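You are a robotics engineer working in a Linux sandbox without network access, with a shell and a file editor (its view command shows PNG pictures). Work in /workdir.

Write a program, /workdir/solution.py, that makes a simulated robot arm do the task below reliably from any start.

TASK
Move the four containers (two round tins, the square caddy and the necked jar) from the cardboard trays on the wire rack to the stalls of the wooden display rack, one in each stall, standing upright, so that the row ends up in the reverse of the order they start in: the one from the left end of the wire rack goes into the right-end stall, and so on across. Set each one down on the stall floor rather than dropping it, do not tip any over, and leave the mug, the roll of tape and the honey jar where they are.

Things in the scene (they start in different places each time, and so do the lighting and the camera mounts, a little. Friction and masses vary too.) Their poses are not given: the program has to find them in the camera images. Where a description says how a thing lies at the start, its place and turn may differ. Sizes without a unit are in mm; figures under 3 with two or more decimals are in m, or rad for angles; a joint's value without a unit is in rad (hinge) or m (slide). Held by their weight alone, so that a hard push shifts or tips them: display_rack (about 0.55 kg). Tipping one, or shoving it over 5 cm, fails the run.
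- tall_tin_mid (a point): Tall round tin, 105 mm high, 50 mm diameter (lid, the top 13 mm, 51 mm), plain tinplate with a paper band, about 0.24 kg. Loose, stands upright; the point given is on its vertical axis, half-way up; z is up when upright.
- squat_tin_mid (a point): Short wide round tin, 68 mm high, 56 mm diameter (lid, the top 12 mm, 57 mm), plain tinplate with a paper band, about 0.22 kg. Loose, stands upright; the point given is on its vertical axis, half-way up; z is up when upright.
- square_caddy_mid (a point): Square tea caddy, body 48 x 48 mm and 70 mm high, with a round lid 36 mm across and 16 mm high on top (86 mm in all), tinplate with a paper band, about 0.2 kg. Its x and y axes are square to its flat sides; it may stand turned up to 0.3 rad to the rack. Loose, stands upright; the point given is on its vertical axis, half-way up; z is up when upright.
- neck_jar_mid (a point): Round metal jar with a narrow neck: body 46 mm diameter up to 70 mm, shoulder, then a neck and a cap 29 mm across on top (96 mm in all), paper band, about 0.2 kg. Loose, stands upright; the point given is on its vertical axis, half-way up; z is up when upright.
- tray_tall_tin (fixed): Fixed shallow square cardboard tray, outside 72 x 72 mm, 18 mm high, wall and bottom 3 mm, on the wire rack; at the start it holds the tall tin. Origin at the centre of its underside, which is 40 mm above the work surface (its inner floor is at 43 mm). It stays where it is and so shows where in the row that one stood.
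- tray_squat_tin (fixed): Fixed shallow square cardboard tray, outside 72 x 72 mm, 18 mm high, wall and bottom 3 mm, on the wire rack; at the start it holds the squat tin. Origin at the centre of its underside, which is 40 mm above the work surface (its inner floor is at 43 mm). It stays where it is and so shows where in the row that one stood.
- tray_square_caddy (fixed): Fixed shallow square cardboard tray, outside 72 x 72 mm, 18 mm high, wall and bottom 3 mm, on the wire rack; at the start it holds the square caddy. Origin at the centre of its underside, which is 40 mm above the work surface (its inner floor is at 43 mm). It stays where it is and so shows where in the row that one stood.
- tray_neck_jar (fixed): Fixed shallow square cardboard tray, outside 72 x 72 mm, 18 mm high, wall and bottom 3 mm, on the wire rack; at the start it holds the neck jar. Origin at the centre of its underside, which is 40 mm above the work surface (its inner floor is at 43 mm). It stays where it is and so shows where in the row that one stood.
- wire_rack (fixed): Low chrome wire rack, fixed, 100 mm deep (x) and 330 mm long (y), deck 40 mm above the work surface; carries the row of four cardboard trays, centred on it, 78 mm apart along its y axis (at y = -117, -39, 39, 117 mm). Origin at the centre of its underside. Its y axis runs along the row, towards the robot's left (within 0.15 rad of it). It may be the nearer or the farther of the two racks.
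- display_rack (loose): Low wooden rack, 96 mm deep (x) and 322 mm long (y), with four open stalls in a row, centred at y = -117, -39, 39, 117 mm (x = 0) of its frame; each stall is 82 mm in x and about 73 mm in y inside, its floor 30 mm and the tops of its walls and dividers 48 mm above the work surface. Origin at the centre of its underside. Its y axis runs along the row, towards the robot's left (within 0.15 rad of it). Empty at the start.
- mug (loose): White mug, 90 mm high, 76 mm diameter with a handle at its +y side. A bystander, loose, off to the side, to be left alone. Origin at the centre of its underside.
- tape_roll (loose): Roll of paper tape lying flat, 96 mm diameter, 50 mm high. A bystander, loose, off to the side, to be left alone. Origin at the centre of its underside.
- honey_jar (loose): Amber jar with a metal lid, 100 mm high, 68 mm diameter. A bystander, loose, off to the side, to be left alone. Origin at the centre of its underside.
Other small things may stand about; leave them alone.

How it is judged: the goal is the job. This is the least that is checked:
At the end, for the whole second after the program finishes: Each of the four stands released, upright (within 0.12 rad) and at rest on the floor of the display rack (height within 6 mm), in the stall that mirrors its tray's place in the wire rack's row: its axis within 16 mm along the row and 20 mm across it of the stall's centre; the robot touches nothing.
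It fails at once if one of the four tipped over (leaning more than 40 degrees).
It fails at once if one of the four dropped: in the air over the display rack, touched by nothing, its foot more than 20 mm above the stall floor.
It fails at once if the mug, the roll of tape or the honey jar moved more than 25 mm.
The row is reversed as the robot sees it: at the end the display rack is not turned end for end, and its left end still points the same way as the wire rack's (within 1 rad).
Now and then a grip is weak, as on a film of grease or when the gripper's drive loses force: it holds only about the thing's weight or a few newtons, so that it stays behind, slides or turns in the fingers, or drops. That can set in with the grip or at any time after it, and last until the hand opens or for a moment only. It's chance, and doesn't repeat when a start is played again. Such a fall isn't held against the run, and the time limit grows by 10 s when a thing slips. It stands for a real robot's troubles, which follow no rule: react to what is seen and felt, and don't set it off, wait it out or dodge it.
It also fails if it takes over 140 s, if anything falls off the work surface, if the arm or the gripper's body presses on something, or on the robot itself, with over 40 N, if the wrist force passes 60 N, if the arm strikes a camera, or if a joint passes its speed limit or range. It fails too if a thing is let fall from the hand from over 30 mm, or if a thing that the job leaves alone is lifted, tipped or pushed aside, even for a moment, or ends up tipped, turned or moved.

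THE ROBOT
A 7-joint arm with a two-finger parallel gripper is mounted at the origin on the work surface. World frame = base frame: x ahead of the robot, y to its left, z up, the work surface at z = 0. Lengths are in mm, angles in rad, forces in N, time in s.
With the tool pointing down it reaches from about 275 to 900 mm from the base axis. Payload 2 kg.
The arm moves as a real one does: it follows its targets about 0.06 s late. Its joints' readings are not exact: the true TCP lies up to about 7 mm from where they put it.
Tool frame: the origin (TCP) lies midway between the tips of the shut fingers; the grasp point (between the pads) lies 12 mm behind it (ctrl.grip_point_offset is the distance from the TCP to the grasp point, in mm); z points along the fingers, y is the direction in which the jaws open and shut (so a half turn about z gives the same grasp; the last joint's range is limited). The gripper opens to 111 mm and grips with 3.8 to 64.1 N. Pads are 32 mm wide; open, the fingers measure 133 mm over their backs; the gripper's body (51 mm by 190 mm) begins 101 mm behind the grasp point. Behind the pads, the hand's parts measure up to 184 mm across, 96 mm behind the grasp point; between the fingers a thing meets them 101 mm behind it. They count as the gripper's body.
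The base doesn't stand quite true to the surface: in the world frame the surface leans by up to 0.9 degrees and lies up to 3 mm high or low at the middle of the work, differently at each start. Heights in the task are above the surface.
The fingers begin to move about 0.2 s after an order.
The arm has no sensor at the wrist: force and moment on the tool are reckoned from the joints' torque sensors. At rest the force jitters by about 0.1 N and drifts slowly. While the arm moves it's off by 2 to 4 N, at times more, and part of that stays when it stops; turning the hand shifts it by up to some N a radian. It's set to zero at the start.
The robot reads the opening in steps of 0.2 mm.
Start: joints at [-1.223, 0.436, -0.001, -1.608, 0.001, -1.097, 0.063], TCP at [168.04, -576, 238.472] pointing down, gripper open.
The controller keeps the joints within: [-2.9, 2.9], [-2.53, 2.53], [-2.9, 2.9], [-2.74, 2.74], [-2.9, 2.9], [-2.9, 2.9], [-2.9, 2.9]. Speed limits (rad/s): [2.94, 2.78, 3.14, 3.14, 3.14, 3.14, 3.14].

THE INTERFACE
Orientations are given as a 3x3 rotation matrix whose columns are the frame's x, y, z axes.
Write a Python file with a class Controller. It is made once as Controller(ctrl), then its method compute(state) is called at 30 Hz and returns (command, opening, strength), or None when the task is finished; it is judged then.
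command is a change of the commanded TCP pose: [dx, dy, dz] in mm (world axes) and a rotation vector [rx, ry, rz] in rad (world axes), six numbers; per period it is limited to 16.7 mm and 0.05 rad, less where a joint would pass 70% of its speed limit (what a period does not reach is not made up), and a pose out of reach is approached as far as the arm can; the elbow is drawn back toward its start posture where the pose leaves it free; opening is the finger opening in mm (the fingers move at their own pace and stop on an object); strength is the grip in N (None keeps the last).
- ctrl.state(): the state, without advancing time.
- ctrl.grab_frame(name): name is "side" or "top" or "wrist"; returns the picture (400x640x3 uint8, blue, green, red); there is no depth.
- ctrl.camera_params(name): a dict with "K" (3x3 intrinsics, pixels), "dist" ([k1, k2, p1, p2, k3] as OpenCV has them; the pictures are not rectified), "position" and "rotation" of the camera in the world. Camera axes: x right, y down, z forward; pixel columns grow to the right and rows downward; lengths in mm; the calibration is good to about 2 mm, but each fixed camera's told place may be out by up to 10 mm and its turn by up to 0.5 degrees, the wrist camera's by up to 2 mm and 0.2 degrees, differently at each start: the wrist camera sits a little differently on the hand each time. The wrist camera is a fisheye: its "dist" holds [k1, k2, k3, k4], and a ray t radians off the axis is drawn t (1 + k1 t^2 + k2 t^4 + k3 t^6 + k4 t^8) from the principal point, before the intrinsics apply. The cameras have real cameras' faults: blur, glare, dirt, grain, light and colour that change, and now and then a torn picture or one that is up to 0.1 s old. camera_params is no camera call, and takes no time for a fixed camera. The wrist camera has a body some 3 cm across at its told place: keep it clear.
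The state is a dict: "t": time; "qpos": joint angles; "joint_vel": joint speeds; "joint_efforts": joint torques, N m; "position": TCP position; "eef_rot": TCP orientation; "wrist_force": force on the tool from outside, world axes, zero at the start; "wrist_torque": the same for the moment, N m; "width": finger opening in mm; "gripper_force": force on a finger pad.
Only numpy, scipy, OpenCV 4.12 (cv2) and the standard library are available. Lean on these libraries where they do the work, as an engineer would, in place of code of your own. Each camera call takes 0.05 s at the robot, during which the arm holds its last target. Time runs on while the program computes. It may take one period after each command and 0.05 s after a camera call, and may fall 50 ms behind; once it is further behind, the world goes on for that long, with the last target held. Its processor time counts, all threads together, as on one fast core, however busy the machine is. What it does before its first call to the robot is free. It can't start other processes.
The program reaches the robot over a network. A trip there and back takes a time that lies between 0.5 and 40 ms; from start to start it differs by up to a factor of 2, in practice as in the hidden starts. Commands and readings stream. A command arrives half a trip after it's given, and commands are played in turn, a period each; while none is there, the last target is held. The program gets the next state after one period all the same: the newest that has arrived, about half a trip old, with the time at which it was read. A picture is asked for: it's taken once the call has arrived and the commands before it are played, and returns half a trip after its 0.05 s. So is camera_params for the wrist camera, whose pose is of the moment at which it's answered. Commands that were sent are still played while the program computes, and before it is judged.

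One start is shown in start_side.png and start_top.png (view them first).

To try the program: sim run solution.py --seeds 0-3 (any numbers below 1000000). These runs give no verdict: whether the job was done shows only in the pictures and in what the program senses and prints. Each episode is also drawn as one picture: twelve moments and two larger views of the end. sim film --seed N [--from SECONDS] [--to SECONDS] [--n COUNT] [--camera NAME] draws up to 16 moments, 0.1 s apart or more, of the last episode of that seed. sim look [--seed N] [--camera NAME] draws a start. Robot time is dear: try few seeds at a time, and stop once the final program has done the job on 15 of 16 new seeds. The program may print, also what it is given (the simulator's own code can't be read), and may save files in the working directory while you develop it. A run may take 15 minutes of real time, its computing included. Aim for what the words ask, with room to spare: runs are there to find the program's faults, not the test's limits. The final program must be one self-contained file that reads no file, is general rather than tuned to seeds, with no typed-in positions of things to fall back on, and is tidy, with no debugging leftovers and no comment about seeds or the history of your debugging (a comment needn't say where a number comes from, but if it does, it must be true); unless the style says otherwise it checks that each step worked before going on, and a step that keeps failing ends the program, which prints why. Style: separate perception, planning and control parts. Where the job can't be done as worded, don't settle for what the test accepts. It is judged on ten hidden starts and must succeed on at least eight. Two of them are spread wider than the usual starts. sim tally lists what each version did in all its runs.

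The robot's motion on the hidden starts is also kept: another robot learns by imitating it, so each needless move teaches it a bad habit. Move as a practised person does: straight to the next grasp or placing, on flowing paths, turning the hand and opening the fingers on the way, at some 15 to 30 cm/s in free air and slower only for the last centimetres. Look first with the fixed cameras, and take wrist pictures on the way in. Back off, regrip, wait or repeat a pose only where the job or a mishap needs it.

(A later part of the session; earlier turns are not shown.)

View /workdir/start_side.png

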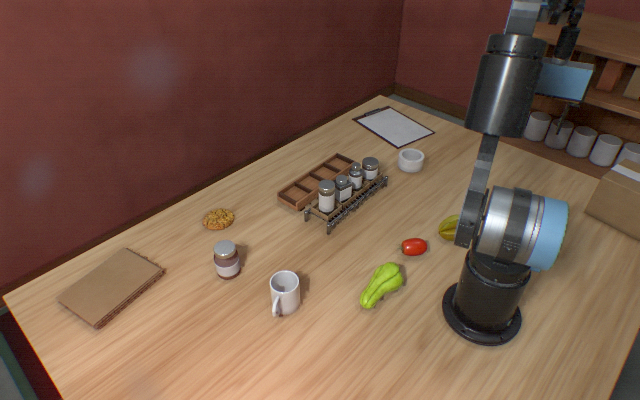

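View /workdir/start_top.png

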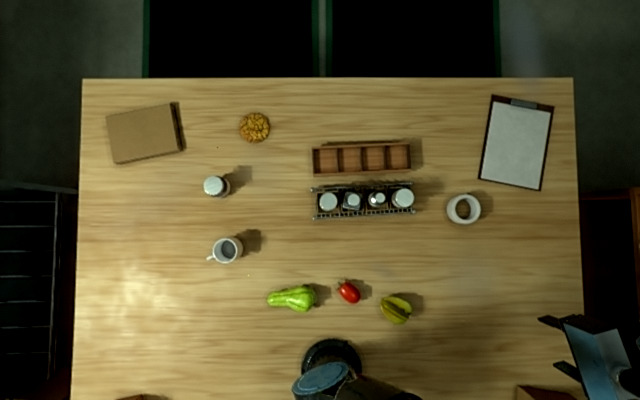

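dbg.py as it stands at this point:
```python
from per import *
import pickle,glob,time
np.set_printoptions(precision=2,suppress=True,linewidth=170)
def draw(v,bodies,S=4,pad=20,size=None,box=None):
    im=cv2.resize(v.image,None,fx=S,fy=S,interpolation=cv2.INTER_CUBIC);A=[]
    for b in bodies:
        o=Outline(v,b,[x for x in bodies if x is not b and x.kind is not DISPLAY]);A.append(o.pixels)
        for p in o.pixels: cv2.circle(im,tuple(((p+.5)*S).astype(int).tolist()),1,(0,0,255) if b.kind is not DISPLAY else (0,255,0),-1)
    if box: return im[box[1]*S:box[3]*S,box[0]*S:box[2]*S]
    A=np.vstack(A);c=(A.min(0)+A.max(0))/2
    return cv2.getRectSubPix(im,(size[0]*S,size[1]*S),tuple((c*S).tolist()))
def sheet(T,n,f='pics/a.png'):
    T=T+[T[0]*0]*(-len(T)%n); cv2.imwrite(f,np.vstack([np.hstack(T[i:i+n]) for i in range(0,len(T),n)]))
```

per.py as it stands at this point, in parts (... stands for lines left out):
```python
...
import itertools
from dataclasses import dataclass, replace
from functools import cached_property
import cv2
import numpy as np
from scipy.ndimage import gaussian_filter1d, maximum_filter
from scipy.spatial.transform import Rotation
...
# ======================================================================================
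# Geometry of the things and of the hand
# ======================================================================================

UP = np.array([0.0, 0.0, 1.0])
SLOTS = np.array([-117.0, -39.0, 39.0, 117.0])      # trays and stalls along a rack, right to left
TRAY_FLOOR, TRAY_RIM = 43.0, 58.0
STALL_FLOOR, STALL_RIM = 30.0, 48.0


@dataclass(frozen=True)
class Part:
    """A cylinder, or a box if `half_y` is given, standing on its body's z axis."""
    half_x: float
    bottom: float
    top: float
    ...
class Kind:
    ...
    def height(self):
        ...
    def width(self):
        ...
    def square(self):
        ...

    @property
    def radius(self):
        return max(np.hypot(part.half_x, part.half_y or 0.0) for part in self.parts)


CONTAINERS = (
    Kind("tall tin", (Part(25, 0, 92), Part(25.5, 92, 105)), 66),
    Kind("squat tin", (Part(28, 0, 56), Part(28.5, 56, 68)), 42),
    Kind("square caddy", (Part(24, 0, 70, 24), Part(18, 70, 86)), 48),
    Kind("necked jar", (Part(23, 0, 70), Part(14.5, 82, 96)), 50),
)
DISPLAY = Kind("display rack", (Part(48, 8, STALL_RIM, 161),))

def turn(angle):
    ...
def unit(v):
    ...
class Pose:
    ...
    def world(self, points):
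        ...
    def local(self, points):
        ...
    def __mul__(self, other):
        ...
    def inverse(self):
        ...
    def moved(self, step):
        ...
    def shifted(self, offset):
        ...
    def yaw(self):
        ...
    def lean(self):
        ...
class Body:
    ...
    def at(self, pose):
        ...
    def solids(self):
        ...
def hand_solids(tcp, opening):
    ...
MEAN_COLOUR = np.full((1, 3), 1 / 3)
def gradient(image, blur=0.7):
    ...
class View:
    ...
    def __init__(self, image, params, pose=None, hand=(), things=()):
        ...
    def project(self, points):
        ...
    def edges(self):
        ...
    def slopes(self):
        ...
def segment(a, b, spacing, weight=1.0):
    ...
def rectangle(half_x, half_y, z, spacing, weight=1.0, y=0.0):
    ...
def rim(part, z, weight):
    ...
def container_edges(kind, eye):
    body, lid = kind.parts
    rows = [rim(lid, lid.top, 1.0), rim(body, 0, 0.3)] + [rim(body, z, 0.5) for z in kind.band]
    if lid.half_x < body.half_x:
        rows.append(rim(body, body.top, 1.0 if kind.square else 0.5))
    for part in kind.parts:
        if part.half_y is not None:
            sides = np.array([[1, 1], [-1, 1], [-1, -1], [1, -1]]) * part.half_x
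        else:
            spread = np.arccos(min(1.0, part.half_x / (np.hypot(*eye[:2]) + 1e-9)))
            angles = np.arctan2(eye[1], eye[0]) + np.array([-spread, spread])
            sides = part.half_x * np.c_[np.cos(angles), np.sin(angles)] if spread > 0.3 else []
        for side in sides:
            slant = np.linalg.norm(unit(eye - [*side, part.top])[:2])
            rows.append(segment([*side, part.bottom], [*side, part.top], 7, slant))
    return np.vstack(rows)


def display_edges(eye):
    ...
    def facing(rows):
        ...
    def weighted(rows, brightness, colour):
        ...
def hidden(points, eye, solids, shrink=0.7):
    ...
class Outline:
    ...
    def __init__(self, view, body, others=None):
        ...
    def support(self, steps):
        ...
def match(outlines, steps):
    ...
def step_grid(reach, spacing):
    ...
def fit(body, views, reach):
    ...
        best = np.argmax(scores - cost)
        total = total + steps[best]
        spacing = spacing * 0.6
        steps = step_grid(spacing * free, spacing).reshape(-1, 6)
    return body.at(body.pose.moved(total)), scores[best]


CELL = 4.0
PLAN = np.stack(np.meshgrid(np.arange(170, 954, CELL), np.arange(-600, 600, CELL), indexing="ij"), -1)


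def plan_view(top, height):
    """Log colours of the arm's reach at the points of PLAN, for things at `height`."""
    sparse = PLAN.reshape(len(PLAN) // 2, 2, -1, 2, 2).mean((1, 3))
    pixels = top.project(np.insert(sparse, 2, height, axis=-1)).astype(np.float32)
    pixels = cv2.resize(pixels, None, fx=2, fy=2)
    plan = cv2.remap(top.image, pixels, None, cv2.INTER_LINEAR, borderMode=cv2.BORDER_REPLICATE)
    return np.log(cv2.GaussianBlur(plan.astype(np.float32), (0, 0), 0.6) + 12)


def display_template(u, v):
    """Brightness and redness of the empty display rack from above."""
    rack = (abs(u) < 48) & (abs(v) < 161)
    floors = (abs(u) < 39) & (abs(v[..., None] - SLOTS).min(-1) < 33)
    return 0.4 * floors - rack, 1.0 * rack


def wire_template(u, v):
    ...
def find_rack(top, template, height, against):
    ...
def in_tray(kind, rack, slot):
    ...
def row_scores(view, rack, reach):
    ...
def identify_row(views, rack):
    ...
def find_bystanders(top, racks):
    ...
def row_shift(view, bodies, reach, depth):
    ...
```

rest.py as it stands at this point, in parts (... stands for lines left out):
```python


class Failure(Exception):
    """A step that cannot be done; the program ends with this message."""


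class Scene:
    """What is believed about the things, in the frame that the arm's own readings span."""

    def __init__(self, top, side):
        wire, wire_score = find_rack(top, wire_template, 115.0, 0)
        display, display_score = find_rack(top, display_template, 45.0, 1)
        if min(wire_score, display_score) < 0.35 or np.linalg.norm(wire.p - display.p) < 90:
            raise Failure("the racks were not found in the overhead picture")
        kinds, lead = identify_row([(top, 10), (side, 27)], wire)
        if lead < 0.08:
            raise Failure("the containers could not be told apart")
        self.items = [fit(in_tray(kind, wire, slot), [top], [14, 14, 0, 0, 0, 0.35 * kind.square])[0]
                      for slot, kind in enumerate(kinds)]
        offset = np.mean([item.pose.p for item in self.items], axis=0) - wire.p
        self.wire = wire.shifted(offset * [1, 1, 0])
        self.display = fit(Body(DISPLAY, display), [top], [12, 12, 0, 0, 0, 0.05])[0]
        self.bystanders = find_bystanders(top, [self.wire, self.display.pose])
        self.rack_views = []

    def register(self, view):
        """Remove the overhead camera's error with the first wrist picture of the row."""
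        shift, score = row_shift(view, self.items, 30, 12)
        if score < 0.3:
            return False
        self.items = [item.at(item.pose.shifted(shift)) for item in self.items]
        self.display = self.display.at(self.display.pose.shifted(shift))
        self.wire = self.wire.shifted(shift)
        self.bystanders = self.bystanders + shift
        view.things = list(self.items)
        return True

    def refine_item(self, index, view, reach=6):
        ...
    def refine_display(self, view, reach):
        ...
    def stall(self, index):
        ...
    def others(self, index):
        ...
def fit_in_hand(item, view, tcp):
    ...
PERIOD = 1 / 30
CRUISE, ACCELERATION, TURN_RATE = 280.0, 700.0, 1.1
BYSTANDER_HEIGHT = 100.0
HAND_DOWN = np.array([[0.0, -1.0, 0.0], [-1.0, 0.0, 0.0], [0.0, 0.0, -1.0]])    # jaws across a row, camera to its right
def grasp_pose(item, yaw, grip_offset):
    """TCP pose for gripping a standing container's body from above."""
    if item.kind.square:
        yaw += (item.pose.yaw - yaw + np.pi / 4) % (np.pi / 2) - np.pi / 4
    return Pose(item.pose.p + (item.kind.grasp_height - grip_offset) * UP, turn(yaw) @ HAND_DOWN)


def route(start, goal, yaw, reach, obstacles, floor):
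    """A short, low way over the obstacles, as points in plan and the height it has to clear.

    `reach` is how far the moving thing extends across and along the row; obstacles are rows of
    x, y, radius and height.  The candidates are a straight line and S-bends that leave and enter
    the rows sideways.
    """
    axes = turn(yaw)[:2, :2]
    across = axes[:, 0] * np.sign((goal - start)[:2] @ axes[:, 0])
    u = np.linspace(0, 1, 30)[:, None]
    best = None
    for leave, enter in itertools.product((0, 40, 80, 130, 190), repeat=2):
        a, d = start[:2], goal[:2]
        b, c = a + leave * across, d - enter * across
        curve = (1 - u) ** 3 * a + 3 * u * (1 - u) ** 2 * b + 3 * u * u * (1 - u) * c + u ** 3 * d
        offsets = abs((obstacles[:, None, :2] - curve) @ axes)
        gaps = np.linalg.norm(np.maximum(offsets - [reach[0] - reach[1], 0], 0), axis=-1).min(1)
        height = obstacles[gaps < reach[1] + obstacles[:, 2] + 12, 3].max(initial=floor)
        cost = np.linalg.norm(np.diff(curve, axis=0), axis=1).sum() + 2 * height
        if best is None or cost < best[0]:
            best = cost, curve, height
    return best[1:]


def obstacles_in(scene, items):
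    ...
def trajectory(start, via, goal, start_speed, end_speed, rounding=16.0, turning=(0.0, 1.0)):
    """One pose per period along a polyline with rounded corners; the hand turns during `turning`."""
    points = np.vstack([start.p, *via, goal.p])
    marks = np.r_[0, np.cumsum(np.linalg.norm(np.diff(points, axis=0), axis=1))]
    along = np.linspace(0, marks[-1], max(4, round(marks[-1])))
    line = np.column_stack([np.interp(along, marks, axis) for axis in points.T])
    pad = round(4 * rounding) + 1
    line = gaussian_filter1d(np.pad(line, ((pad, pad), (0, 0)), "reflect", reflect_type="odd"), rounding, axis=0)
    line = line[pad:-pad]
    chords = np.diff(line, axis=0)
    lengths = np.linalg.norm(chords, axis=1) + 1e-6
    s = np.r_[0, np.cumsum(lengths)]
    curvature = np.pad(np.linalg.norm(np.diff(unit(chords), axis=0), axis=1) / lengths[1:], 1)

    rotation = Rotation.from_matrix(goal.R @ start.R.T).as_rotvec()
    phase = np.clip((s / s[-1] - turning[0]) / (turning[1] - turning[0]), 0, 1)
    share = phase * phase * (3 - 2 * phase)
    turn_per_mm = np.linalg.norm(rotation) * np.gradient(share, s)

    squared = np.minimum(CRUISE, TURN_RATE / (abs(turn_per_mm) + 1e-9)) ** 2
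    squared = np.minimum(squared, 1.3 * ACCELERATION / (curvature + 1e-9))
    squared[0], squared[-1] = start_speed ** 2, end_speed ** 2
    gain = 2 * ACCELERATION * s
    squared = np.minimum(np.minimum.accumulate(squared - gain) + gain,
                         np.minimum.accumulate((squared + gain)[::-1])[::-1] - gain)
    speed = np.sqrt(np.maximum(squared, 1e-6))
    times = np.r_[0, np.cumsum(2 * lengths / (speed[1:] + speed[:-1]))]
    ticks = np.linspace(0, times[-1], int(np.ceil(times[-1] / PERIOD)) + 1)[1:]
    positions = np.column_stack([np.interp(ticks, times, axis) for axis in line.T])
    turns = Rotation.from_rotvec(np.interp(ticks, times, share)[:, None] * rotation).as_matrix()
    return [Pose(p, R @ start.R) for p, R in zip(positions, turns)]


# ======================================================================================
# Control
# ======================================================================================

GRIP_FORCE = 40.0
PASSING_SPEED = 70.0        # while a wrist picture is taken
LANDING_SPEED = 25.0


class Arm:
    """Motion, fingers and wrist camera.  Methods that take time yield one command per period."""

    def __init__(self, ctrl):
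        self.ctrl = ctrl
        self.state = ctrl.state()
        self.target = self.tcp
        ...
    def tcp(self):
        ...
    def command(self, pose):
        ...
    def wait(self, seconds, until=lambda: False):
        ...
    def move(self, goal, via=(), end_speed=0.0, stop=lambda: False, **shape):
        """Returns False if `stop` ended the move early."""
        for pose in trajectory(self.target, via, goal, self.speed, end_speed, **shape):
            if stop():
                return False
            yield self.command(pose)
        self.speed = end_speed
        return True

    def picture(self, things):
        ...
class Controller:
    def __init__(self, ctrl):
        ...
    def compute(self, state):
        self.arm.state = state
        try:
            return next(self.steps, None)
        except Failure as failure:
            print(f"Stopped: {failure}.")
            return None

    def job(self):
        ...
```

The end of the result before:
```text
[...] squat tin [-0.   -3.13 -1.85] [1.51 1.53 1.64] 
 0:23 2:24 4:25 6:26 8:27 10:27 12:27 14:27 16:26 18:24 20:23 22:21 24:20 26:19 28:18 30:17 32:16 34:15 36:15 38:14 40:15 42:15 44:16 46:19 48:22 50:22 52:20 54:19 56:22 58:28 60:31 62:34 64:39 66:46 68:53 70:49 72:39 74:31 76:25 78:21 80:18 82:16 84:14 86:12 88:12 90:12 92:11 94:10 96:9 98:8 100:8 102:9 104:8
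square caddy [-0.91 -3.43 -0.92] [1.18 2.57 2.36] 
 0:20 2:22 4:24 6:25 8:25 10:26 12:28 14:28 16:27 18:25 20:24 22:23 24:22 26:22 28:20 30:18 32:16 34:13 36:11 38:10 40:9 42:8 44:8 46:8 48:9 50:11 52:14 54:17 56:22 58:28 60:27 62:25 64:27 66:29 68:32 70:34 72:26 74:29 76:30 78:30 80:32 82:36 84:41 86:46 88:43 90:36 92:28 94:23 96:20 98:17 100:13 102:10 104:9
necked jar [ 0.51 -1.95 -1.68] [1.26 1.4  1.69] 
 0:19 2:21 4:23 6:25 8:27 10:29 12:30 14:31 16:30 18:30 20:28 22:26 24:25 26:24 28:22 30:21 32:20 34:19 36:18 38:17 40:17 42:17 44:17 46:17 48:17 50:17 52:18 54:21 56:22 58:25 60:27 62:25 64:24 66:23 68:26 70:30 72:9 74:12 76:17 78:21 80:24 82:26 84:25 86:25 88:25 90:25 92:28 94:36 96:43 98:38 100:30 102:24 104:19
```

```bash
cd /workdir; python3 - <<'E'
s=open('per.py').read()
s=s.replace("105)), 66)","105)), 66, (16, 78))").replace("68)), 42)","68)), 42, (12, 49))").replace("86)), 48)","86)), 48, (13, 58))").replace("96)), 50)","96)), 50, (14, 60))")
s=s.replace("rows = [rim(lid, lid.top, 1.0), rim(body, 0, 0.3)] + [rim(body, z, 0.5) for z in kind.band]","rows = [rim(replace(lid, half_x=lid.half_x - BEVEL), lid.top, 1.0)] + [rim(body, z, 0.4) for z in kind.band]")
s=s.replace("STALL_FLOOR, STALL_RIM = 30.0, 48.0\n","STALL_FLOOR, STALL_RIM = 30.0, 48.0\nBEVEL = 0.3                                         # a lid's top looks this much smaller in radius\n")
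s+='''

class Imprint:
    """How a container looked in the hand, kept to tell later whether it has slid or swung."""

    def __init__(self, view, item):
        eye = item.pose.local(view.pose.p)
        body, lid = item.kind.parts
        shells = [rim(body, z, 1) for z in np.arange(12, body.top + 1, 2)]
        shells += [rim(lid, z, 1) for z in np.arange(lid.top, lid.bottom - 1, -2)]
        shells += [rim(replace(lid, half_x=lid.half_x + grow), lid.top, 1) for grow in (-2, -1, 1)]
        points = np.vstack(shells)[:, :3]
        points = points[~hidden(item.pose.world(points), view.pose.p, view.hand + item.solids(), 2.0)]
        pixels = view.project(item.pose.world(points))
        _, distinct = np.unique(pixels.round(), axis=0, return_index=True)
        self.points = points[distinct]
        self.look = self.sample(view, pixels[None, distinct])[0]

    @staticmethod
    def sample(view, pixels):
        found = cv2.remap(view.edges, pixels.astype(np.float32), None, cv2.INTER_LINEAR)
        return unit(found.reshape(len(pixels), -1))

    def compare(self, view, tcp, held, grip_offset):
        """The container's pose in the hand now, and how far it has slid and swung from `held`."""
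        pivot = np.array([0, 0, -grip_offset])
        slides = np.arange(-4.0, 46.0, 2.0)
        results = []
        for swing in np.arange(-4, 5) * 0.1:
            R = Rotation.from_rotvec([0, swing, 0]).as_matrix()
            swung = Pose(pivot + R @ (held.p - pivot), R @ held.R)
            knots = np.array([0.0, 20.0, 40.0])
            pixels = view.project((tcp * swung).world(self.points - knots[:, None, None] * UP))
            curve = np.polynomial.polynomial.polyfit(knots, pixels.reshape(3, -1), 2)
            pixels = (np.vander(slides, 3, increasing=True) @ curve).reshape(len(slides), -1, 2)
            scores = self.sample(view, pixels) @ self.look - 0.1 * abs(swing) - 0.001 * abs(slides)
            slide = slides[np.argmax(scores)]
            results.append((scores.max(), swung.shifted(-slide * swung.R[:, 2]), slide, swing))
            if swing == 0: self.still = scores[1:4].max()
        return max(results, key=lambda result: result[0])
'''
open('per.py','w').write(s)
E
cat >> dbg.py <<'E'
def load(f):
    d=pickle.load(open(f,'rb')); V=[]
    for i,p,R,items,disp,*w in d['views']:
        tcp=Pose(p,R); fr=d['frames'][i]
        v=View(fr[1][:256],d['lens'],tcp*Pose(*d['mount']),hand_solids(tcp,fr[2]['width']),[Body(CONTAINERS[k],Pose(a,b)) for k,a,b in items]); v.tcp=tcp; v.disp=Body(DISPLAY,Pose(*disp)); v.t=fr[2]['t']; V.append(v)
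    return d,V
E
cat > v7.py <<'E'
from dbg import *
import sys
for f in sys.argv[1:]:
    d,V=load(f)
    for k in range(4):
        v=V[1+4*k]; it,q=fit(v.things[3-k],[v],[6,6,0,0,0,.2*v.things[3-k].kind.square])
        t=time.process_time(); im=Imprint(v,it); t1=time.process_time(); h=v.tcp.inverse()*it.pose; o=h.p; h=Pose(h.p*[1,0,1],h.R)
        s='%s %s %.2f %d'%(it.kind.name[:5],o,q,len(im.points))
        for j in (2,3):
            t2=time.process_time();r=im.compare(V[j+4*k],V[j+4*k].tcp,h,11.5); s+=' | %.2f %.2f %d %.1f'%(r[0],im.still,r[2],r[3])
        print(s,'%.3f %.3f'%(t1-t,time.process_time()-t2))
E
python3 v7.py r/*
```

```text
squar [ 2.44 -0.02 35.63] 0.40 468 | 0.70 0.69 4 0.0 | 0.62 0.62 2 0.0 0.009 0.015
necke [-1.06 -0.86 37.82] 0.37 424 | 0.47 0.47 0 0.0 | 0.44 0.44 0 0.0 0.004 0.011
tall  [ 0.29 -0.34 53.9 ] 0.41 383 | 0.68 0.68 0 0.0 | 0.60 0.60 2 0.0 0.005 0.011
squat [ 0.35 -0.16 29.57] 0.48 284 | 0.59 0.59 6 0.0 | 0.57 0.57 2 0.0 0.003 0.009
necke [-4.2  -0.78 37.97] 0.39 401 | 0.62 0.62 4 0.0 | 0.58 0.57 4 0.0 0.004 0.011
squat [-1.14 -0.82 30.21] 0.56 281 | 0.82 0.82 0 0.0 | 0.76 0.76 0 0.0 0.003 0.010
squar [ 0.9  -1.43 36.32] 0.34 465 | 0.83 0.83 2 0.0 | 0.74 0.74 2 0.0 0.009 0.012
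tall  [-1.71 -0.71 53.8 ] 0.39 390 | 0.78 0.77 4 0.0 | 0.79 0.76 4 0.0 0.005 0.011
squat [-0.87 -0.76 30.48] 0.51 291 | 0.92 0.91 4 0.0 | 0.89 0.87 4 0.0 0.004 0.010
necke [-2.41 -1.36 38.71] 0.48 400 | 0.84 0.84 2 0.0 | 0.79 0.79 2 0.0 0.004 0.011
tall  [-1.47 -0.45 54.17] 0.46 386 | 0.88 0.88 2 0.0 | 0.85 0.85 2 0.0 0.005 0.011
squar [-1.73 -1.36 36.16] 0.42 432 | 0.86 0.86 0 0.0 | 0.79 0.79 0 0.0 0.010 0.012
```

```bash
cd /workdir; python3 - <<'E'
s=open('per.py').read()
s=s.replace("            if swing == 0: self.still = scores[1:4].max()\n","")
s=s.replace('''        return max(results, key=lambda result: result[0])
''','''        return max(results, key=lambda result: result[0])


def lying_pose(kind, centre, heading):
    R = turn(heading) @ Rotation.from_rotvec([0, np.pi / 2, 0]).as_matrix()
    return Pose(centre + kind.width / 2 * UP - kind.height / 2 * R[:, 2], R)


def search(kind, views, centre):
    """Find a container that fell near `centre` (a point on the work surface), however it rests."""
    steps = step_grid([30, 30, 0, 0, 0, 0], [3] * 6).reshape(-1, 6)
    tiles = centre + step_grid([60, 60, 0], [60] * 3).reshape(-1, 3)
    standing = [Pose(tile + z * UP, turn(yaw)) for tile in tiles for z in (0, STALL_FLOOR, STALL_RIM)
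                for yaw in ((-0.52, 0, 0.52) if kind.square else (0,))]
    lying = [lying_pose(kind, tile + z * UP, heading) for tile in tiles for z in (0, STALL_RIM)
             for heading in np.arange(20) * np.pi / 10]
    results = []
    for poses in (standing, lying):
        leads = []
        for pose in poses:
            scores = match([Outline(views[-1], Body(kind, pose))], steps)
            leads.append((scores.max(), pose.moved(steps[np.argmax(scores)])))
        for _, pose in sorted(leads, key=lambda lead: -lead[0])[:6]:
            results.append(fit_freely(Body(kind, pose), views))
        found, score = max(results, key=lambda result: result[1])
        if score > 0.45:
            break
    return found, score
''')
s=s.replace('''def display_template''','''def display_template''')
s=s.replace('''CELL = 4.0''','''def fit_freely(body, views):
    """Like `fit`, for a container that may lean or lie; climbs from the best of many nearby poses."""
    random = np.random.default_rng(0)
    spread = np.array([4.0, 4.0, 7.0, 0.16, 0.16, 0.16])
    for _ in range(10):
        steps = np.vstack([np.zeros(6), random.normal(size=(900, 6)) * spread])
        steps[:, :3] -= np.cross(steps[:, 3:], 0.7 * body.kind.height * body.pose.R[:, 2])
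        scores = match([Outline(view, body) for view in views], steps)
        body = body.at(body.pose.moved(steps[np.argmax(scores)]))
        spread = spread * 0.8
    return body, scores.max()


CELL = 4.0''')
open('per.py','w').write(s)
E
cat > rest.py <<'E'


class Failure(Exception):
    """A step that cannot be done; the program ends with this message."""


class Mishap(Exception):
    """A container is no longer where it was believed to be and has to be looked for."""


class Scene:
    """What is believed about the things, in the frame that the arm's own readings span."""

    def __init__(self, top, side):
        wire, wire_score = find_rack(top, wire_template, 115.0, 0)
        display, display_score = find_rack(top, display_template, 45.0, 1)
        if min(wire_score, display_score) < 0.35 or np.linalg.norm(wire.p - display.p) < 90:
            raise Failure("the racks were not found in the overhead picture")
        kinds, lead = identify_row([(top, 10), (side, 27)], wire)
        if lead < 0.15:
            raise Failure("the containers could not be told apart")
        self.items = [fit(in_tray(kind, wire, slot), [top], [14, 14, 0, 0, 0, 0.35 * kind.square])[0]
                      for slot, kind in enumerate(kinds)]
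        offset = np.mean([item.pose.p for item in self.items], axis=0) - wire.p
        self.wire = wire.shifted(offset * [1, 1, 0])
        self.display = fit(Body(DISPLAY, display), [top], [12, 12, 0, 0, 0, 0.05])[0]
        self.bystanders = find_bystanders(top, [self.wire, self.display.pose])
        self.rack_views = []
        self.floor_error = 0.0      # felt height of the stall floor less the seen one
        DBG([k.name for k in kinds], lead, wire_score, display_score, len(self.bystanders))

    def register(self, view):
        """Remove the overhead camera's error with the first wrist picture of the row."""
        shift, score = row_shift(view, self.items, 30, 12)
        DBG("register", shift, score)
        if score < 0.28:
            return False
        self.items = [item.at(item.pose.shifted(shift)) for item in self.items]
        self.display = self.display.at(self.display.pose.shifted(shift))
        self.wire = self.wire.shifted(shift)
        self.bystanders = self.bystanders + shift
        view.things = list(self.items)
        self.rack_views = [view]
        return True

    def refine_item(self, index, view, reach=6, depth=0):
        """Update a standing container's place; False if it is not seen there."""
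        item = self.items[index]
        found, score = fit(item, [view], [reach, reach, depth, 0, 0, 0.2 * item.kind.square])
        DBG("  item", item.kind.name, found.pose.p - item.pose.p, found.pose.yaw - item.pose.yaw, score)
        if score < 0.26:
            return False
        self.items[index] = found
        return True

    def refine_display(self, view, reach):
        self.rack_views = self.rack_views[-3:] + [view]
        found, score = fit(self.display, self.rack_views, reach)
        DBG("  rack", found.pose.p - self.display.pose.p, found.pose.yaw - self.display.pose.yaw, score)
        if score < 0.2:
            return False
        self.display = found
        return True

    def stall(self, index):
        """Where the foot of the container from tray `index` belongs."""
        return self.display.pose.world([0, -SLOTS[index], STALL_FLOOR + self.floor_error])

    def seated(self, index):
        pose = self.items[index].pose
        error = (pose.p - self.stall(index)) @ self.display.pose.R
        DBG("  in stall", error, pose.lean)
        return bool(np.all(abs(error) < [17, 14, 9])) and pose.lean < 0.12

    def others(self, index):
        return self.items[:index] + self.items[index + 1:]

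    def solids(self, index):
        """Everything but container `index`, with the racks as plain blocks."""
        solids = [solid for item in self.others(index) for solid in item.solids()]
        solids += [(self.wire, Part(50, 0, TRAY_RIM - 10, 165)), (self.wire, Part(36, 0, TRAY_RIM, 153))]
        solids += [(self.wire, Part(1000, -100, 0, 1000)), *self.display.solids()]
        return solids + [(Pose(point, np.eye(3)), Part(10, 0, BYSTANDER_HEIGHT)) for point in self.bystanders]


# ======================================================================================
# Planning
# ======================================================================================

PERIOD = 1 / 30
CRUISE, ACCELERATION, TURN_RATE = 280.0, 700.0, 1.1
BYSTANDER_HEIGHT = 100.0
HAND_DOWN = np.array([[0.0, -1.0, 0.0], [-1.0, 0.0, 0.0], [0.0, 0.0, -1.0]])    # jaws across a row, camera to its right


def hand_yaw(R):
    """Turn of the hand from HAND_DOWN, on the branch that the last joint can follow."""
    return (np.arctan2(-R[1, 1], -R[0, 1]) + 1.4) % (2 * np.pi) - 1.4


def grasp_pose(item, yaw, grip_offset):
    """TCP pose for gripping a standing container's body from above."""
    if item.kind.square:
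        yaw += (item.pose.yaw - yaw + np.pi / 4) % (np.pi / 2) - np.pi / 4
    return Pose(item.pose.p + (item.kind.grasp_height - grip_offset) * UP, turn(yaw) @ HAND_DOWN)


def placing_pose(foot, rack, held):
    """TCP pose that stands the held container upright on `foot`, with the jaws across the row."""
    upright = Rotation.align_vectors([[0, 0, -1]], [held.R[:, 2]])[0].as_matrix()
    R = rack.R @ HAND_DOWN @ upright
    return Pose(foot - R @ held.p, R)


def route(start, goal, yaw, reach, obstacles, floor):
    """A short, low way over the obstacles, as points in plan and the height it has to clear.

    `reach` is how far the moving thing extends across and along the row; obstacles are rows of
    x, y, radius and height.  The candidates are a straight line and S-bends that leave and enter
    the rows sideways.
    """
    axes = turn(yaw)[:2, :2]
    across = axes[:, 0] * np.sign((goal - start)[:2] @ axes[:, 0])
    u = np.linspace(0, 1, 30)[:, None]
    best = None
    for leave, enter in itertools.product((0, 40, 80, 130, 190), repeat=2):
        a, d = start[:2], goal[:2]
        b, c = a + leave * across, d - enter * across
        curve = (1 - u) ** 3 * a + 3 * u * (1 - u) ** 2 * b + 3 * u * u * (1 - u) * c + u ** 3 * d
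        offsets = abs((obstacles[:, None, :2] - curve) @ axes)
        gaps = np.hypot(np.maximum(offsets[..., 0] - reach[0] + reach[1], 0), offsets[..., 1]).min(1)
        margin = np.minimum(15, np.linalg.norm(obstacles[:, None, :2] - [a, d], axis=-1).min(1)
                            - reach[1] - obstacles[:, 2] - 2).clip(6)
        height = obstacles[gaps < reach[1] + obstacles[:, 2] + margin, 3].max(initial=floor)
        cost = np.linalg.norm(np.diff(curve, axis=0), axis=1).sum() + 2 * height
        if best is None or cost < best[0]:
            best = cost, curve, height
    return best[1:]


def obstacles_in(scene, items):
    rows = [[x, y, 10.0, z + BYSTANDER_HEIGHT] for x, y, z in scene.bystanders]
    for item in items:
        for end in (item.pose.p, item.pose.world(item.kind.height * UP)):
            rows.append([*end[:2], item.kind.radius, end[2] + item.kind.radius * np.sin(item.pose.lean)])
    return np.reshape(rows, (-1, 4))


def smoothed(samples, sigma):
    """Gaussian smoothing along the first axis that keeps both ends in place."""
    pad = round(4 * sigma) + 1
    padded = np.pad(samples, [(pad, pad)] + [(0, 0)] * (samples.ndim - 1), "reflect", reflect_type="odd")
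    return gaussian_filter1d(padded, sigma, axis=0)[pad:-pad]


def trajectory(start, via, goal, start_speed, end_speed, rounding=16.0, turning=(0.0, 1.0), effort=1.0):
    """One pose per period along a polyline with rounded corners.

    The hand turns between the shares `turning` of the way; `effort` scales the accelerations.
    """
    points = np.vstack([start.p, *via, goal.p])
    marks = np.r_[0, np.cumsum(np.linalg.norm(np.diff(points, axis=0), axis=1))]
    along = np.linspace(0, marks[-1], max(8, round(marks[-1])))
    line = smoothed(np.column_stack([np.interp(along, marks, axis) for axis in points.T]), rounding)
    chords = np.diff(line, axis=0)
    lengths = np.linalg.norm(chords, axis=1) + 1e-6
    s = np.r_[0, np.cumsum(lengths)]
    curvature = np.pad(np.linalg.norm(np.diff(unit(chords), axis=0), axis=1) / lengths[1:], 1)

    yaw = hand_yaw(goal.R) - hand_yaw(start.R)
    tilt = Rotation.from_matrix(turn(-yaw) @ goal.R @ start.R.T).as_rotvec()
    phase = np.clip((s / s[-1] - turning[0]) / (turning[1] - turning[0]), 0, 1)
    share = phase * phase * (3 - 2 * phase)
    turn_per_mm = (abs(yaw) + np.linalg.norm(tilt)) * np.gradient(share, s)

    squared = np.minimum(CRUISE, TURN_RATE / (abs(turn_per_mm) + 1e-9)) ** 2
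    squared = np.minimum(squared, 1.3 * effort * ACCELERATION / (curvature + 1e-9))
    squared[0], squared[-1] = start_speed ** 2, end_speed ** 2
    gain = 2 * effort * ACCELERATION * s
    squared = np.minimum(np.minimum.accumulate(squared - gain) + gain,
                         np.minimum.accumulate((squared + gain)[::-1])[::-1] - gain)
    speed = np.sqrt(np.maximum(squared, 1e-6))
    times = np.r_[0, np.cumsum(2 * lengths / (speed[1:] + speed[:-1]))]
    ticks = np.linspace(0, times[-1], int(np.ceil(times[-1] / PERIOD)) + 1)
    covered = np.pad(np.interp(ticks, times, s), (int(start_speed == 0), 2 * (end_speed == 0)), "edge")
    covered = smoothed(covered, 1.5)[1:]
    positions = np.column_stack([np.interp(covered, s, axis) for axis in line.T])
    shares = np.interp(covered, s, share)[:, None]
    turns = (Rotation.from_rotvec(shares * yaw * UP) * Rotation.from_rotvec(shares * tilt)).as_matrix()
    return [Pose(p, R @ start.R) for p, R in zip(positions, turns)]


# ======================================================================================
# Control
# ======================================================================================

CARRYING_GRIP = 24.0
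LANDING_GRIP = 11.0         # light enough to let the container slide rather than be pressed hard
PASSING_SPEED = 70.0        # while a wrist picture is taken
LANDING_SPEED = 15.0
FINGER_GAP = 15.0           # on each side of a container
ATTEMPTS = 4


def never():
    return False


class Arm:
    """Motion, fingers and wrist camera.  Methods that take time yield one command per period."""

    def __init__(self, ctrl):
        self.ctrl = ctrl
        self.state = ctrl.state()
        self.target = self.tcp
        self.velocity = np.zeros(3)
        self.opening, self.strength = self.state["width"], CARRYING_GRIP
        self.lens = ctrl.camera_params("wrist")
        self.mount = self.tcp.inverse() * Pose(np.asarray(self.lens["position"]), np.asarray(self.lens["rotation"]))

    @property
    def tcp(self):
        return Pose(np.asarray(self.state["position"]), np.asarray(self.state["eef_rot"]))

    @property
    def width(self):
        return self.state["width"]

    @property
    def support(self):
        """Upward force on the hand."""
        return self.state["wrist_force"][2]

    def command(self, pose):
        step = np.r_[pose.p - self.target.p, Rotation.from_matrix(pose.R @ self.target.R.T).as_rotvec()]
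        self.target, self.velocity = pose, step[:3] / PERIOD
        return step, self.opening, self.strength

    def wait(self, seconds, until=never):
        for _ in range(round(seconds / PERIOD)):
            if until():
                return
            yield self.command(self.target)

    def move(self, goal, via=(), end_speed=0.0, stop=never, **shape):
        """Returns False if `stop` ended the move early."""
        for pose in trajectory(self.target, via, goal, np.linalg.norm(self.velocity), end_speed, **shape):
            if stop():
                return False
            yield self.command(pose)
        self.velocity = unit(self.velocity) * end_speed
        return True

    def brake(self):
        while np.linalg.norm(self.velocity) > 20:
            yield self.command(self.target.shifted(0.6 * PERIOD * self.velocity))
        yield self.command(self.target)

    def stay(self):
        """Give up what is left of the commanded motion, so as not to press on."""
        yield self.command(Pose(self.tcp.p, self.target.R))
        self.velocity = np.zeros(3)

    def land(self, goal):
        """Lower until the load is felt to rest, or to a little below `goal`."""
        near = goal.shifted(5 * UP)
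        free = True
        if self.target.p[2] > near.p[2] + 1:
            over = np.r_[goal.p[:2], 0.6 * self.target.p[2] + 0.4 * near.p[2]]
            free = yield from self.move(near, [over], LANDING_SPEED, lambda: self.support > 9,
                                        rounding=4, turning=(0, 0.6), effort=0.5)
        forces = [self.support]
        while free and self.target.p[2] > goal.p[2] - 10:
            yield self.command(self.target.shifted(-LANDING_SPEED * PERIOD * UP))
            free = self.support < min(9, np.median(forces[-8:]) + 4.5)
            forces.append(self.support)
        DBG("  touch", self.tcp.p - goal.p, free, np.array(forces[-4:]))
        yield self.command(Pose(np.r_[self.target.p[:2], self.tcp.p[2]], self.target.R))
        self.velocity = np.zeros(3)
        return not free

    def open(self, opening):
        self.opening, self.strength = opening, CARRYING_GRIP
        yield from self.wait(1.5, lambda: self.width > opening - 1.2 * FINGER_GAP)

    def picture(self, things):
        """A wrist picture and the TCP's pose in it; a moving target is first set ahead to bridge the call."""
        velocity = self.velocity
        if velocity.any():
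            yield self.command(self.target.shifted(2.2 * PERIOD * velocity))
            self.velocity = velocity
        before, earlier = self.tcp, self.state["t"]
        image = self.ctrl.grab_frame("wrist")[:256]     # the hand fills the rest
        self.state = self.ctrl.state()
        share = 1 - 0.05 / max(self.state["t"] - earlier, 0.05)
        tcp = Pose(before.p + share * (self.tcp.p - before.p), self.tcp.R)
        return View(image, self.lens, tcp * self.mount, hand_solids(tcp, self.width), things), tcp


@dataclass
class Grip:
    index: int
    held: Pose          # the container's pose in the tool frame
    width: float
    imprint: Imprint


class Controller:
    def __init__(self, ctrl):
        self.ctrl = ctrl
        self.arm = Arm(ctrl)
        self.scene = None
        self.steps = self.job()

    def compute(self, state):
        self.arm.state = state
        try:
            return next(self.steps, None)
        except Failure as failure:
            print(f"Stopped: {failure}.")
            return None

    def job(self):
        """Working from the left tray keeps the next container under the wrist camera."""
        self.survey()
        yield from self.approach_row()
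        pending = [3, 2, 1, 0]
        for _ in range(ATTEMPTS):
            for index in pending:
                yield from self.transfer(index)
            pending = yield from self.inspect()
            if not pending:
                print("Done: all four containers stand in their stalls.")
                return
        raise Failure("not all containers stay in their stalls")

    def survey(self):
        for attempt in range(ATTEMPTS):
            views = [View(self.ctrl.grab_frame(name), self.ctrl.camera_params(name)) for name in ("top", "side")]
            try:
                self.scene = Scene(*views)
                return
            except Failure:
                if attempt == ATTEMPTS - 1:
                    raise

    def approach_row(self):
        arm, scene = self.arm, self.scene
        grasp = grasp_pose(scene.items[3], scene.wire.yaw, self.ctrl.grip_point_offset)
        hover = Pose(np.r_[grasp.p[:2], 178], grasp.R)
        arm.opening = scene.items[3].kind.width + 2 * FINGER_GAP
        yield from arm.move(hover, [hover.p + 20 * UP + 50 * unit(arm.target.p - hover.p)], rounding=30)
        for _ in range(ATTEMPTS):
            yield from arm.wait(0.07)
            view, _ = yield from arm.picture(scene.items)
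            if scene.register(view) and scene.refine_item(3, view):
                return
        raise Failure("the wrist camera does not find the row of containers")

    def transfer(self, index):
        name = self.scene.items[index].kind.name
        for attempt in range(ATTEMPTS):
            DBG(name, attempt, self.arm.state["t"])
            try:
                grip = yield from self.pick(index)
                if (yield from self.lift(grip)):
                    yield from self.carry(grip)
                    yield from self.place(grip)
                    if self.scene.seated(index):
                        return
            except Mishap as mishap:
                print(f"The {name} {mishap}; looking for it.")
                yield from self.relocate(index)
                if self.scene.seated(index):
                    return
        raise Failure(f"the {name} could not be brought to its stall in {ATTEMPTS} attempts")

    def reach(self, grasp):
        """Bring the open hand to a grasp, over whatever stands in between."""
        arm, scene = self.arm, self.scene
        if np.linalg.norm((grasp.p - arm.target.p)[:2]) < 12:
            yield from arm.move(grasp)
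            return

    def pick(self, index):
        arm, scene = self.arm, self.scene
        item = scene.items[index]
        grasp = grasp_pose(item, scene.wire.yaw, self.ctrl.grip_point_offset)
        arm.opening = item.kind.width + 2 * FINGER_GAP
        top = item.pose.p[2] + item.kind.height
        if arm.target.p[2] > top and np.linalg.norm((grasp.p - arm.target.p)[:2]) < 45:
            via = [np.r_[grasp.p[:2], min(arm.target.p[2], top + 15)]]
            yield from arm.move(grasp, via, rounding=10, turning=(0, 0.5))
        elif np.linalg.norm((grasp.p - arm.target.p)[:2]) < 12:
            yield from arm.move(grasp)
        else:
            curve, height = route(arm.target.p, grasp.p, scene.wire.yaw, (55, 18),
                                  obstacles_in(scene, scene.items), TRAY_RIM)
            yield from arm.move(grasp, np.insert(curve, 2, height + 24, axis=1), rounding=20, turning=(0.25, 0.75))

        arm.opening = 0.0
        yield from arm.wait(0.1)
        view, _ = yield from arm.picture(scene.items)
        scene.refine_item(index, view, 4)
        if index > 0 and not scene.seated(index - 1):
            scene.refine_item(index - 1, view)
        first = len(scene.rack_views) == 1
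        scene.refine_display(view, [12, 12, 6, 0, 0, 0.04] if first else [4, 4, 0, 0, 0, 0.02])
        item = scene.items[index]
        imprint = Imprint(view, item)
        yield from arm.wait(0.1)
        yield from arm.wait(0.6, lambda: arm.state["gripper_force"] > 0.7 * CARRYING_GRIP)
        held = arm.tcp.inverse() * item.pose
        DBG("  grip", arm.width, arm.state["gripper_force"], held.p, arm.state["wrist_force"])
        if abs(arm.width - item.kind.width) > 4:
            raise Mishap("was not gripped squarely")
        grasp_point = held.world(item.kind.grasp_height * UP)
        return Grip(index, held.shifted([0, -grasp_point[1], 0]), arm.width, imprint)

    def check_grip(self, grip):
        """Look at the held container.  Returns the picture, and whether it has slid or swung."""
        arm, scene = self.arm, self.scene
        item = scene.items[grip.index]
        view, tcp = yield from arm.picture(scene.others(grip.index))
        score, held, slide, swing = grip.imprint.compare(view, tcp, grip.held, self.ctrl.grip_point_offset)
        DBG("  check", score, slide, swing, arm.width, arm.state["gripper_force"])
        slipped = slide > 9 or abs(swing) > 0.15
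        if slipped:
            print(f"The {item.kind.name} slipped in the fingers.")
            grip.held = held
        scene.items[grip.index] = item.at(tcp * grip.held)
        view.things = list(scene.items)
        if arm.width < 20:
            raise Mishap("fell out of the fingers")
        grip.width = arm.width
        return view, slipped

    def lift(self, grip):
        """Raise the container clear of its tray; if it lags behind, set it back and return False."""
        arm, scene = self.arm, self.scene
        item, start = scene.items[grip.index], arm.target
        yield from arm.move(start.shifted(24 * UP), end_speed=PASSING_SPEED)
        _, slipped = yield from self.check_grip(grip)
        if slipped:
            yield from arm.brake()
            yield from arm.land(start.shifted((item.pose.p[2] - (start * grip.held).p[2]) * UP))
            scene.items[grip.index] = item
            yield from self.release(grip.index)
        return not slipped

    def carry(self, grip):
        """Bring the container to just above its stall."""
        arm, scene = self.arm, self.scene
        kind = scene.items[grip.index].kind
        for _ in range(ATTEMPTS):
            goal = placing_pose(scene.stall(grip.index), scene.display.pose, grip.held)
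            hanging = goal.p[2] - scene.stall(grip.index)[2]
            curve, height = route(arm.target.p, goal.p, scene.wire.yaw, (kind.width / 2 + 14, kind.radius),
                                  obstacles_in(scene, scene.others(grip.index)), scene.wire.p[2] + TRAY_RIM)
            DBG("  carry", height)
            via = np.insert(curve, 2, height + 28 + hanging, axis=1)
            if (yield from arm.move(goal.shifted(42 * UP), via, PASSING_SPEED, lambda: arm.width < grip.width - 3)):
                return
            lost_at = arm.tcp * grip.held
            yield from arm.brake()
            yield from arm.wait(0.2)
            if arm.width < 20:
                scene.items[grip.index] = Body(kind, lost_at)
                raise Mishap("fell out of the fingers")
            yield from self.check_grip(grip)
        raise Mishap("keeps slipping")

    def place(self, grip):
        arm, scene = self.arm, self.scene
        index = grip.index
        for _ in range(ATTEMPTS):
            view, _ = yield from self.check_grip(grip)
            scene.refine_display(view, [6, 6, 0, 0, 0, 0])
            goal = placing_pose(scene.stall(index), scene.display.pose, grip.held)
            arm.strength = LANDING_GRIP
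            touched = yield from arm.land(goal)
            early = arm.tcp.p[2] - goal.p[2]
            if early > 9:
                yield from self.check_grip(grip)
                early = (arm.tcp * grip.held).p[2] - scene.stall(index)[2]
            if early <= 9:
                if touched and abs(early) < 7:
                    scene.floor_error += 0.7 * early
                landed = arm.tcp * grip.held
                scene.items[index] = scene.items[index].at(Pose(np.r_[landed.p[:2], scene.stall(index)[2]], landed.R))
                yield from self.release(index)
                return
            arm.strength = CARRYING_GRIP
            yield from arm.move(arm.target.shifted(20 * UP))
        raise Failure("a container keeps catching on the rim of its stall")

    def release(self, index):
        """Let go of a container that rests on something, and see that it stands where it was put."""
        arm, scene = self.arm, self.scene
        yield from arm.open(scene.items[index].kind.width + 2 * FINGER_GAP)
        for _ in range(2):
            view, _ = yield from arm.picture(scene.items)
            if scene.refine_item(index, view, 8):
                return
        raise Mishap("does not stand where it was set down")

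    def relocate(self, index):
        """Look down on the place where a container was lost, from two sides."""
        arm, scene = self.arm, self.scene
        item = scene.items[index]
        centre = np.r_[item.pose.world(item.kind.height / 2 * UP)[:2], scene.wire.p[2]]
        yield from arm.brake()
        yield from arm.open(item.kind.width + 2 * FINGER_GAP)
        R = scene.wire.R @ HAND_DOWN
        views = []
        for offset in ([0, 50, 190], [0, 130, 175]):
            goal = Pose(centre + scene.wire.R @ offset, R)
            yield from arm.move(goal, [np.r_[arm.target.p[:2], goal.p[2]]], turning=(0.5, 1))
            yield from arm.wait(0.15)
            views.append((yield from arm.picture(scene.others(index)))[0])
        found, score = search(item.kind, views, centre)
        DBG("  found", found.pose.p - centre, found.pose.lean, score)
        raise Failure("TODO")

    def inspect(self):
        """Raise the hand clear and return the containers that do not stand in their stalls."""
        arm, scene = self.arm, self.scene
        clear = max(item.pose.p[2] + item.kind.height for item in scene.items) + 30
        if arm.target.p[2] < clear:
            yield from arm.move(Pose(np.r_[arm.target.p[:2], clear], arm.target.R))
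        yield from arm.wait(0.07)
        view, _ = yield from arm.picture(scene.items)
        pending = []
        for index in (3, 2, 1, 0):
            if not scene.refine_item(index, view, 8):
                yield from self.relocate(index)
            if not scene.seated(index):
                pending.append(index)
        return pending
E
cat > rec.py <<'E'


import pickle as _pk, time as _tm
np.set_printoptions(precision=1, suppress=True)
_L = []
def DBG(*a): _L.append(' '.join('%.2f' % x if isinstance(x, (float, np.floating)) else str(x) for x in a))
_Base = Controller
class _Spy:
    def __init__(s, c): s.c = c; s.grip_point_offset = c.grip_point_offset; s.frames = []
    def state(s): return s.c.state()
    def camera_params(s, n): return s.c.camera_params(n)
    def grab_frame(s, n):
        im = s.c.grab_frame(n); s.frames.append((n, im, s.c.state(), None if n == 'wrist' else s.c.camera_params(n))); return im
class Controller(_Base):
    def __init__(s, c):
        s.spy = _Spy(c); s.log = []; s.views = []; _L.clear()
        super().__init__(s.spy)
        pic = s.arm.picture
        def spy(things):
            v, t = yield from pic(things); s.views.append((len(s.spy.frames) - 1, t.p, t.R, [(CONTAINERS.index(b.kind), b.pose.p, b.pose.R) for b in s.scene.items], (s.scene.display.pose.p, s.scene.display.pose.R), s.scene.wire.p, s.scene.wire.R)); return v, t
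        s.arm.picture = spy
    def inject(s, st, r): return r
    def compute(s, st):
        try: r = super().compute(st)
        except Exception:
            import traceback; print(traceback.format_exc()); r = None
        if r is not None: r = s.inject(st, r)
        s.log.append((st, s.arm.target.p, s.arm.opening))
        if r is None:
            f = 'r/%d' % (_tm.time_ns() // 1000000 % 10 ** 8); print('saved', f)
            open(f + '.txt', 'w').write('\n'.join(_L) + '\n')
            _pk.dump(dict(frames=s.spy.frames, log=s.log, views=s.views, lens=s.arm.lens, mount=(s.arm.mount.p, s.arm.mount.R)), open(f + '.pkl', 'wb'))
        return r
E
mkdir -p old; mv r/* old/; cat per.py rest.py rec.py > dev.py; sim run dev.py --seeds 3-10 | grep -v -e drawn -e printed; grep -h -e touch r/*.txt;  grep -h -e check r/*.txt | paste - - - -
```

```text
seed 3: ran (28.92 s, 0.5 s of it while the program computed)
  peaks (forces smoothed over 0.04 s; joint_speed as a share of its limit): {'wrist_N': 21.43, 'joint_speed': 0.24}
    Done: all four containers stand in their stalls.
    saved r/15064253
seed 4: ran (25.97 s, 0.49 s of it while the program computed)
  peaks (forces smoothed over 0.04 s; joint_speed as a share of its limit): {'wrist_N': 21.07, 'joint_speed': 0.29}
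    The tall tin slipped in the fingers.
    Done: all four containers stand in their stalls.
    saved r/15061046
seed 5: ran (26.11 s, 0.24 s of it while the program computed)
  peaks (forces smoothed over 0.04 s; joint_speed as a share of its limit): {'wrist_N': 20.44, 'joint_speed': 0.27}
    Done: all four containers stand in their stalls.
    saved r/15053822
seed 6: ran (26.49 s, 0.53 s of it while the program computed)
  peaks (forces smoothed over 0.04 s; joint_speed as a share of its limit): {'wrist_N': 18.53, 'joint_speed': 0.29}
    Done: all four containers stand in their stalls.
    saved r/15069013
seed 7: ran (27.06 s, 0.28 s of it while the program computed)
  peaks (forces smoothed over 0.04 s; joint_speed as a share of its limit): {'wrist_N': 24.81, 'joint_speed': 0.34}
    Done: all four containers stand in their stalls.
    saved r/15115863
seed 8: ran (26.71 s, 0.2 s of it while the program computed)
  peaks (forces smoothed over 0.04 s; joint_speed as a share of its limit): {'wrist_N': 18.46, 'joint_speed': 0.27}
    Done: all four containers stand in their stalls.
    saved r/15123355
seed 9: ran (27.35 s, 0.36 s of it while the program computed)
  peaks (forces smoothed over 0.04 s; joint_speed as a share of its limit): {'wrist_N': 18.72, 'joint_speed': 0.24}
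    Done: all four containers stand in their stalls.
    saved r/15122441
seed 10: ran (27.12 s, 0.33 s of it while the program computed)
  peaks (forces smoothed over 0.04 s; joint_speed as a share of its limit): {'wrist_N': 17.09, 'joint_speed': 0.3}
    Done: all four containers stand in their stalls.
    saved r/15127447
8 run
  touch [ 0.6 -0.5 -0.1] False [-1.8 -1.7 -1.5 19.8]
  touch [ 1.  -0.3  2.3] False [-2.  -2.2 -2.2 17.8]
  touch [ 1.  -0.6  2.9] False [-0.6 -1.1 -0.9 15.4]
  touch [ 0.8 -0.5  3.2] False [-0.6 -0.8 -0.5  8.2]
  touch [ 1.4  1.  15.4] False [26.6]
  touch [-0.5  0.8  4.3] False [ 0.4 -0.7 23.4]
  touch [ 0.3 -0.2  0.2] False [ 0.3 -0.1  0.2 19.5]
  touch [ 0.2  0.  -0.3] False [0.2 0.6 0.4 6.5]
  touch [-0.1 -0.1 -3.6] False [-3.6 -3.1 -2.  18. ]
  touch [ 0.1  0.1 -0.3] False [-2.5 -2.8  0.2 21.3]
  touch [0.6 0.1 1.1] False [-1.3 -1.8 -1.4 22.7]
  touch [0.4 0.1 1.5] False [-4.1 -3.8 -3.7 14.2]
  touch [ 0.6 -0.5  0.7] False [ 0.2  0.  -0.3 14.1]
  touch [ 0.3 -0.3 -0.7] False [-0.4 -0.8 -0.7 11.1]
  touch [ 0.5 -0.4  1.3] False [-0.1  0.2  0.5  7.7]
  touch [ 0.4 -0.4  6.3] False [17.9 20.4]
  touch [-0.5 -0.2 -1.2] False [-1.5 -1.1 -0.4  5.9]
  touch [ 0.4  0.1 -1.5] False [ 2.1  2.   1.9 12.8]
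  touch [-0.8 -1.6  5.2] False [24.2 24.3]
  touch [-0.1 -1.4  3.5] False [-1.  -0.5 -0.5 13.5]
  touch [ 0.4 -0.9  1.8] False [-2.8 -2.3 -2.7  9.6]
  touch [ 0.7 -0.1  0. ] False [-2.3 -2.4 -2.8 19.7]
  touch [ 0.4 -0.4 -0.5] False [-2.2 -1.7 -1.7 19.1]
  touch [ 0.4 -0.3 -0.1] False [-2.8 -3.  -3.  11.6]
  touch [ 0.3 -0.8  0.4] False [-0.   0.1  0.3 22.6]
  touch [ 0.4 -0.5  0.2] False [-0.3  0.1 -0.  15.7]
  touch [ 0.5 -0.5  0.2] False [-1.9 -1.9 -1.6 13.4]
  touch [-0.4 -0.5  4.6] False [-0.7 -0.9 12.5]
  touch [ 0.  -0.2  0.9] False [-0.7 -0.7 -0.5  4.3]
  touch [ 0.5 -0.2  1.2] False [-1.8 -1.7 -1.7  7.9]
  touch [ 0.5 -0.2  1.3] False [-1.  -1.5 -1.9 11.2]
  touch [ 0.5 -0.1  1.3] False [-1.  -0.9 -0.6 13.7]
  check 0.72 0.00 0.00 49.77 24.01	  check 0.67 0.00 0.00 49.77 24.00	  check 0.81 0.00 0.00 55.65 24.00	  check 0.79 0.00 0.00 55.65 24.00
  check 0.80 0.00 0.00 45.36 24.00	  check 0.75 0.00 0.00 45.36 24.00	  check 0.86 0.00 0.00 49.56 23.07	  check 0.86 0.00 0.00 49.56 23.07
  check 0.80 2.00 0.00 49.77 24.00	  check 0.72 2.00 0.00 49.77 24.00	  check 0.75 12.00 0.00 49.98 10.99	  check 0.84 2.00 0.00 55.65 24.00
  check 0.80 2.00 0.00 55.65 24.00	  check 0.87 0.00 0.00 47.88 23.94	  check 0.84 0.00 0.00 47.88 23.94	  check 0.82 0.00 0.00 45.36 23.98
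  check 0.74 0.00 0.00 45.36 23.98	  check 0.81 0.00 0.00 49.14 23.18	  check 0.76 0.00 0.00 49.14 23.18	  check 0.87 0.00 0.00 55.86 23.92
  check 0.79 0.00 0.00 55.86 23.92	  check 0.78 0.00 0.00 45.36 23.94	  check 0.77 0.00 0.00 45.36 23.94	  check 0.79 0.00 0.00 49.98 23.90
  check 0.72 0.00 0.00 49.98 23.90	  check 0.84 0.00 0.00 49.14 23.20	  check 0.84 0.00 0.00 49.14 23.20	  check 0.78 0.00 0.00 45.57 23.98
  check 0.75 0.00 0.00 45.57 23.97	  check 0.80 0.00 0.00 55.86 17.37	  check 0.79 2.00 0.00 55.86 17.21	  check 0.71 6.00 0.00 49.77 24.00
  check 0.65 6.00 0.00 49.77 24.00	  check 0.69 0.00 0.00 47.88 23.96	  check 0.68 0.00 0.00 47.88 23.96	  check 0.67 0.00 0.00 49.77 24.00
  check 0.65 0.00 0.00 49.77 24.00	  check 0.73 0.00 0.00 45.57 24.00	  check 0.70 2.00 0.00 45.36 24.00	  check 0.67 2.00 0.00 55.65 24.00
  check 0.56 2.00 0.00 55.65 24.00	  check 0.81 0.00 0.00 55.65 23.96	  check 0.83 0.00 0.00 55.65 23.96	  check 0.72 0.00 0.00 45.57 23.98
  check 0.72 0.00 0.00 45.57 23.98	  check 0.85 0.00 0.00 47.88 23.92	  check 0.85 0.00 0.00 47.88 23.92	  check 0.77 0.00 0.00 49.77 24.00
  check 0.78 0.00 0.00 49.77 24.00	  check 0.76 0.00 0.00 45.36 23.98	  check 0.74 0.00 0.00 45.36 23.98	  check 0.85 0.00 0.00 47.88 23.92
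  check 0.85 0.00 0.00 47.88 23.92	  check 0.87 0.00 0.00 55.65 23.99	  check 0.88 0.00 0.00 55.65 23.99	  check 0.86 0.00 0.00 49.77 23.99
  check 0.82 0.00 0.00 49.77 23.99	  check 0.69 2.00 0.00 48.09 23.91	  check 0.63 0.00 0.00 48.09 23.91	  check 0.70 -2.00 0.00 49.77 23.96
  check 0.63 0.00 0.00 49.77 23.95	  check 0.72 0.00 0.00 55.65 23.96	  check 0.67 -2.00 0.00 55.65 23.96	  check 0.66 0.00 0.00 45.36 23.97
  check 0.60 0.00 0.00 45.36 23.97
```

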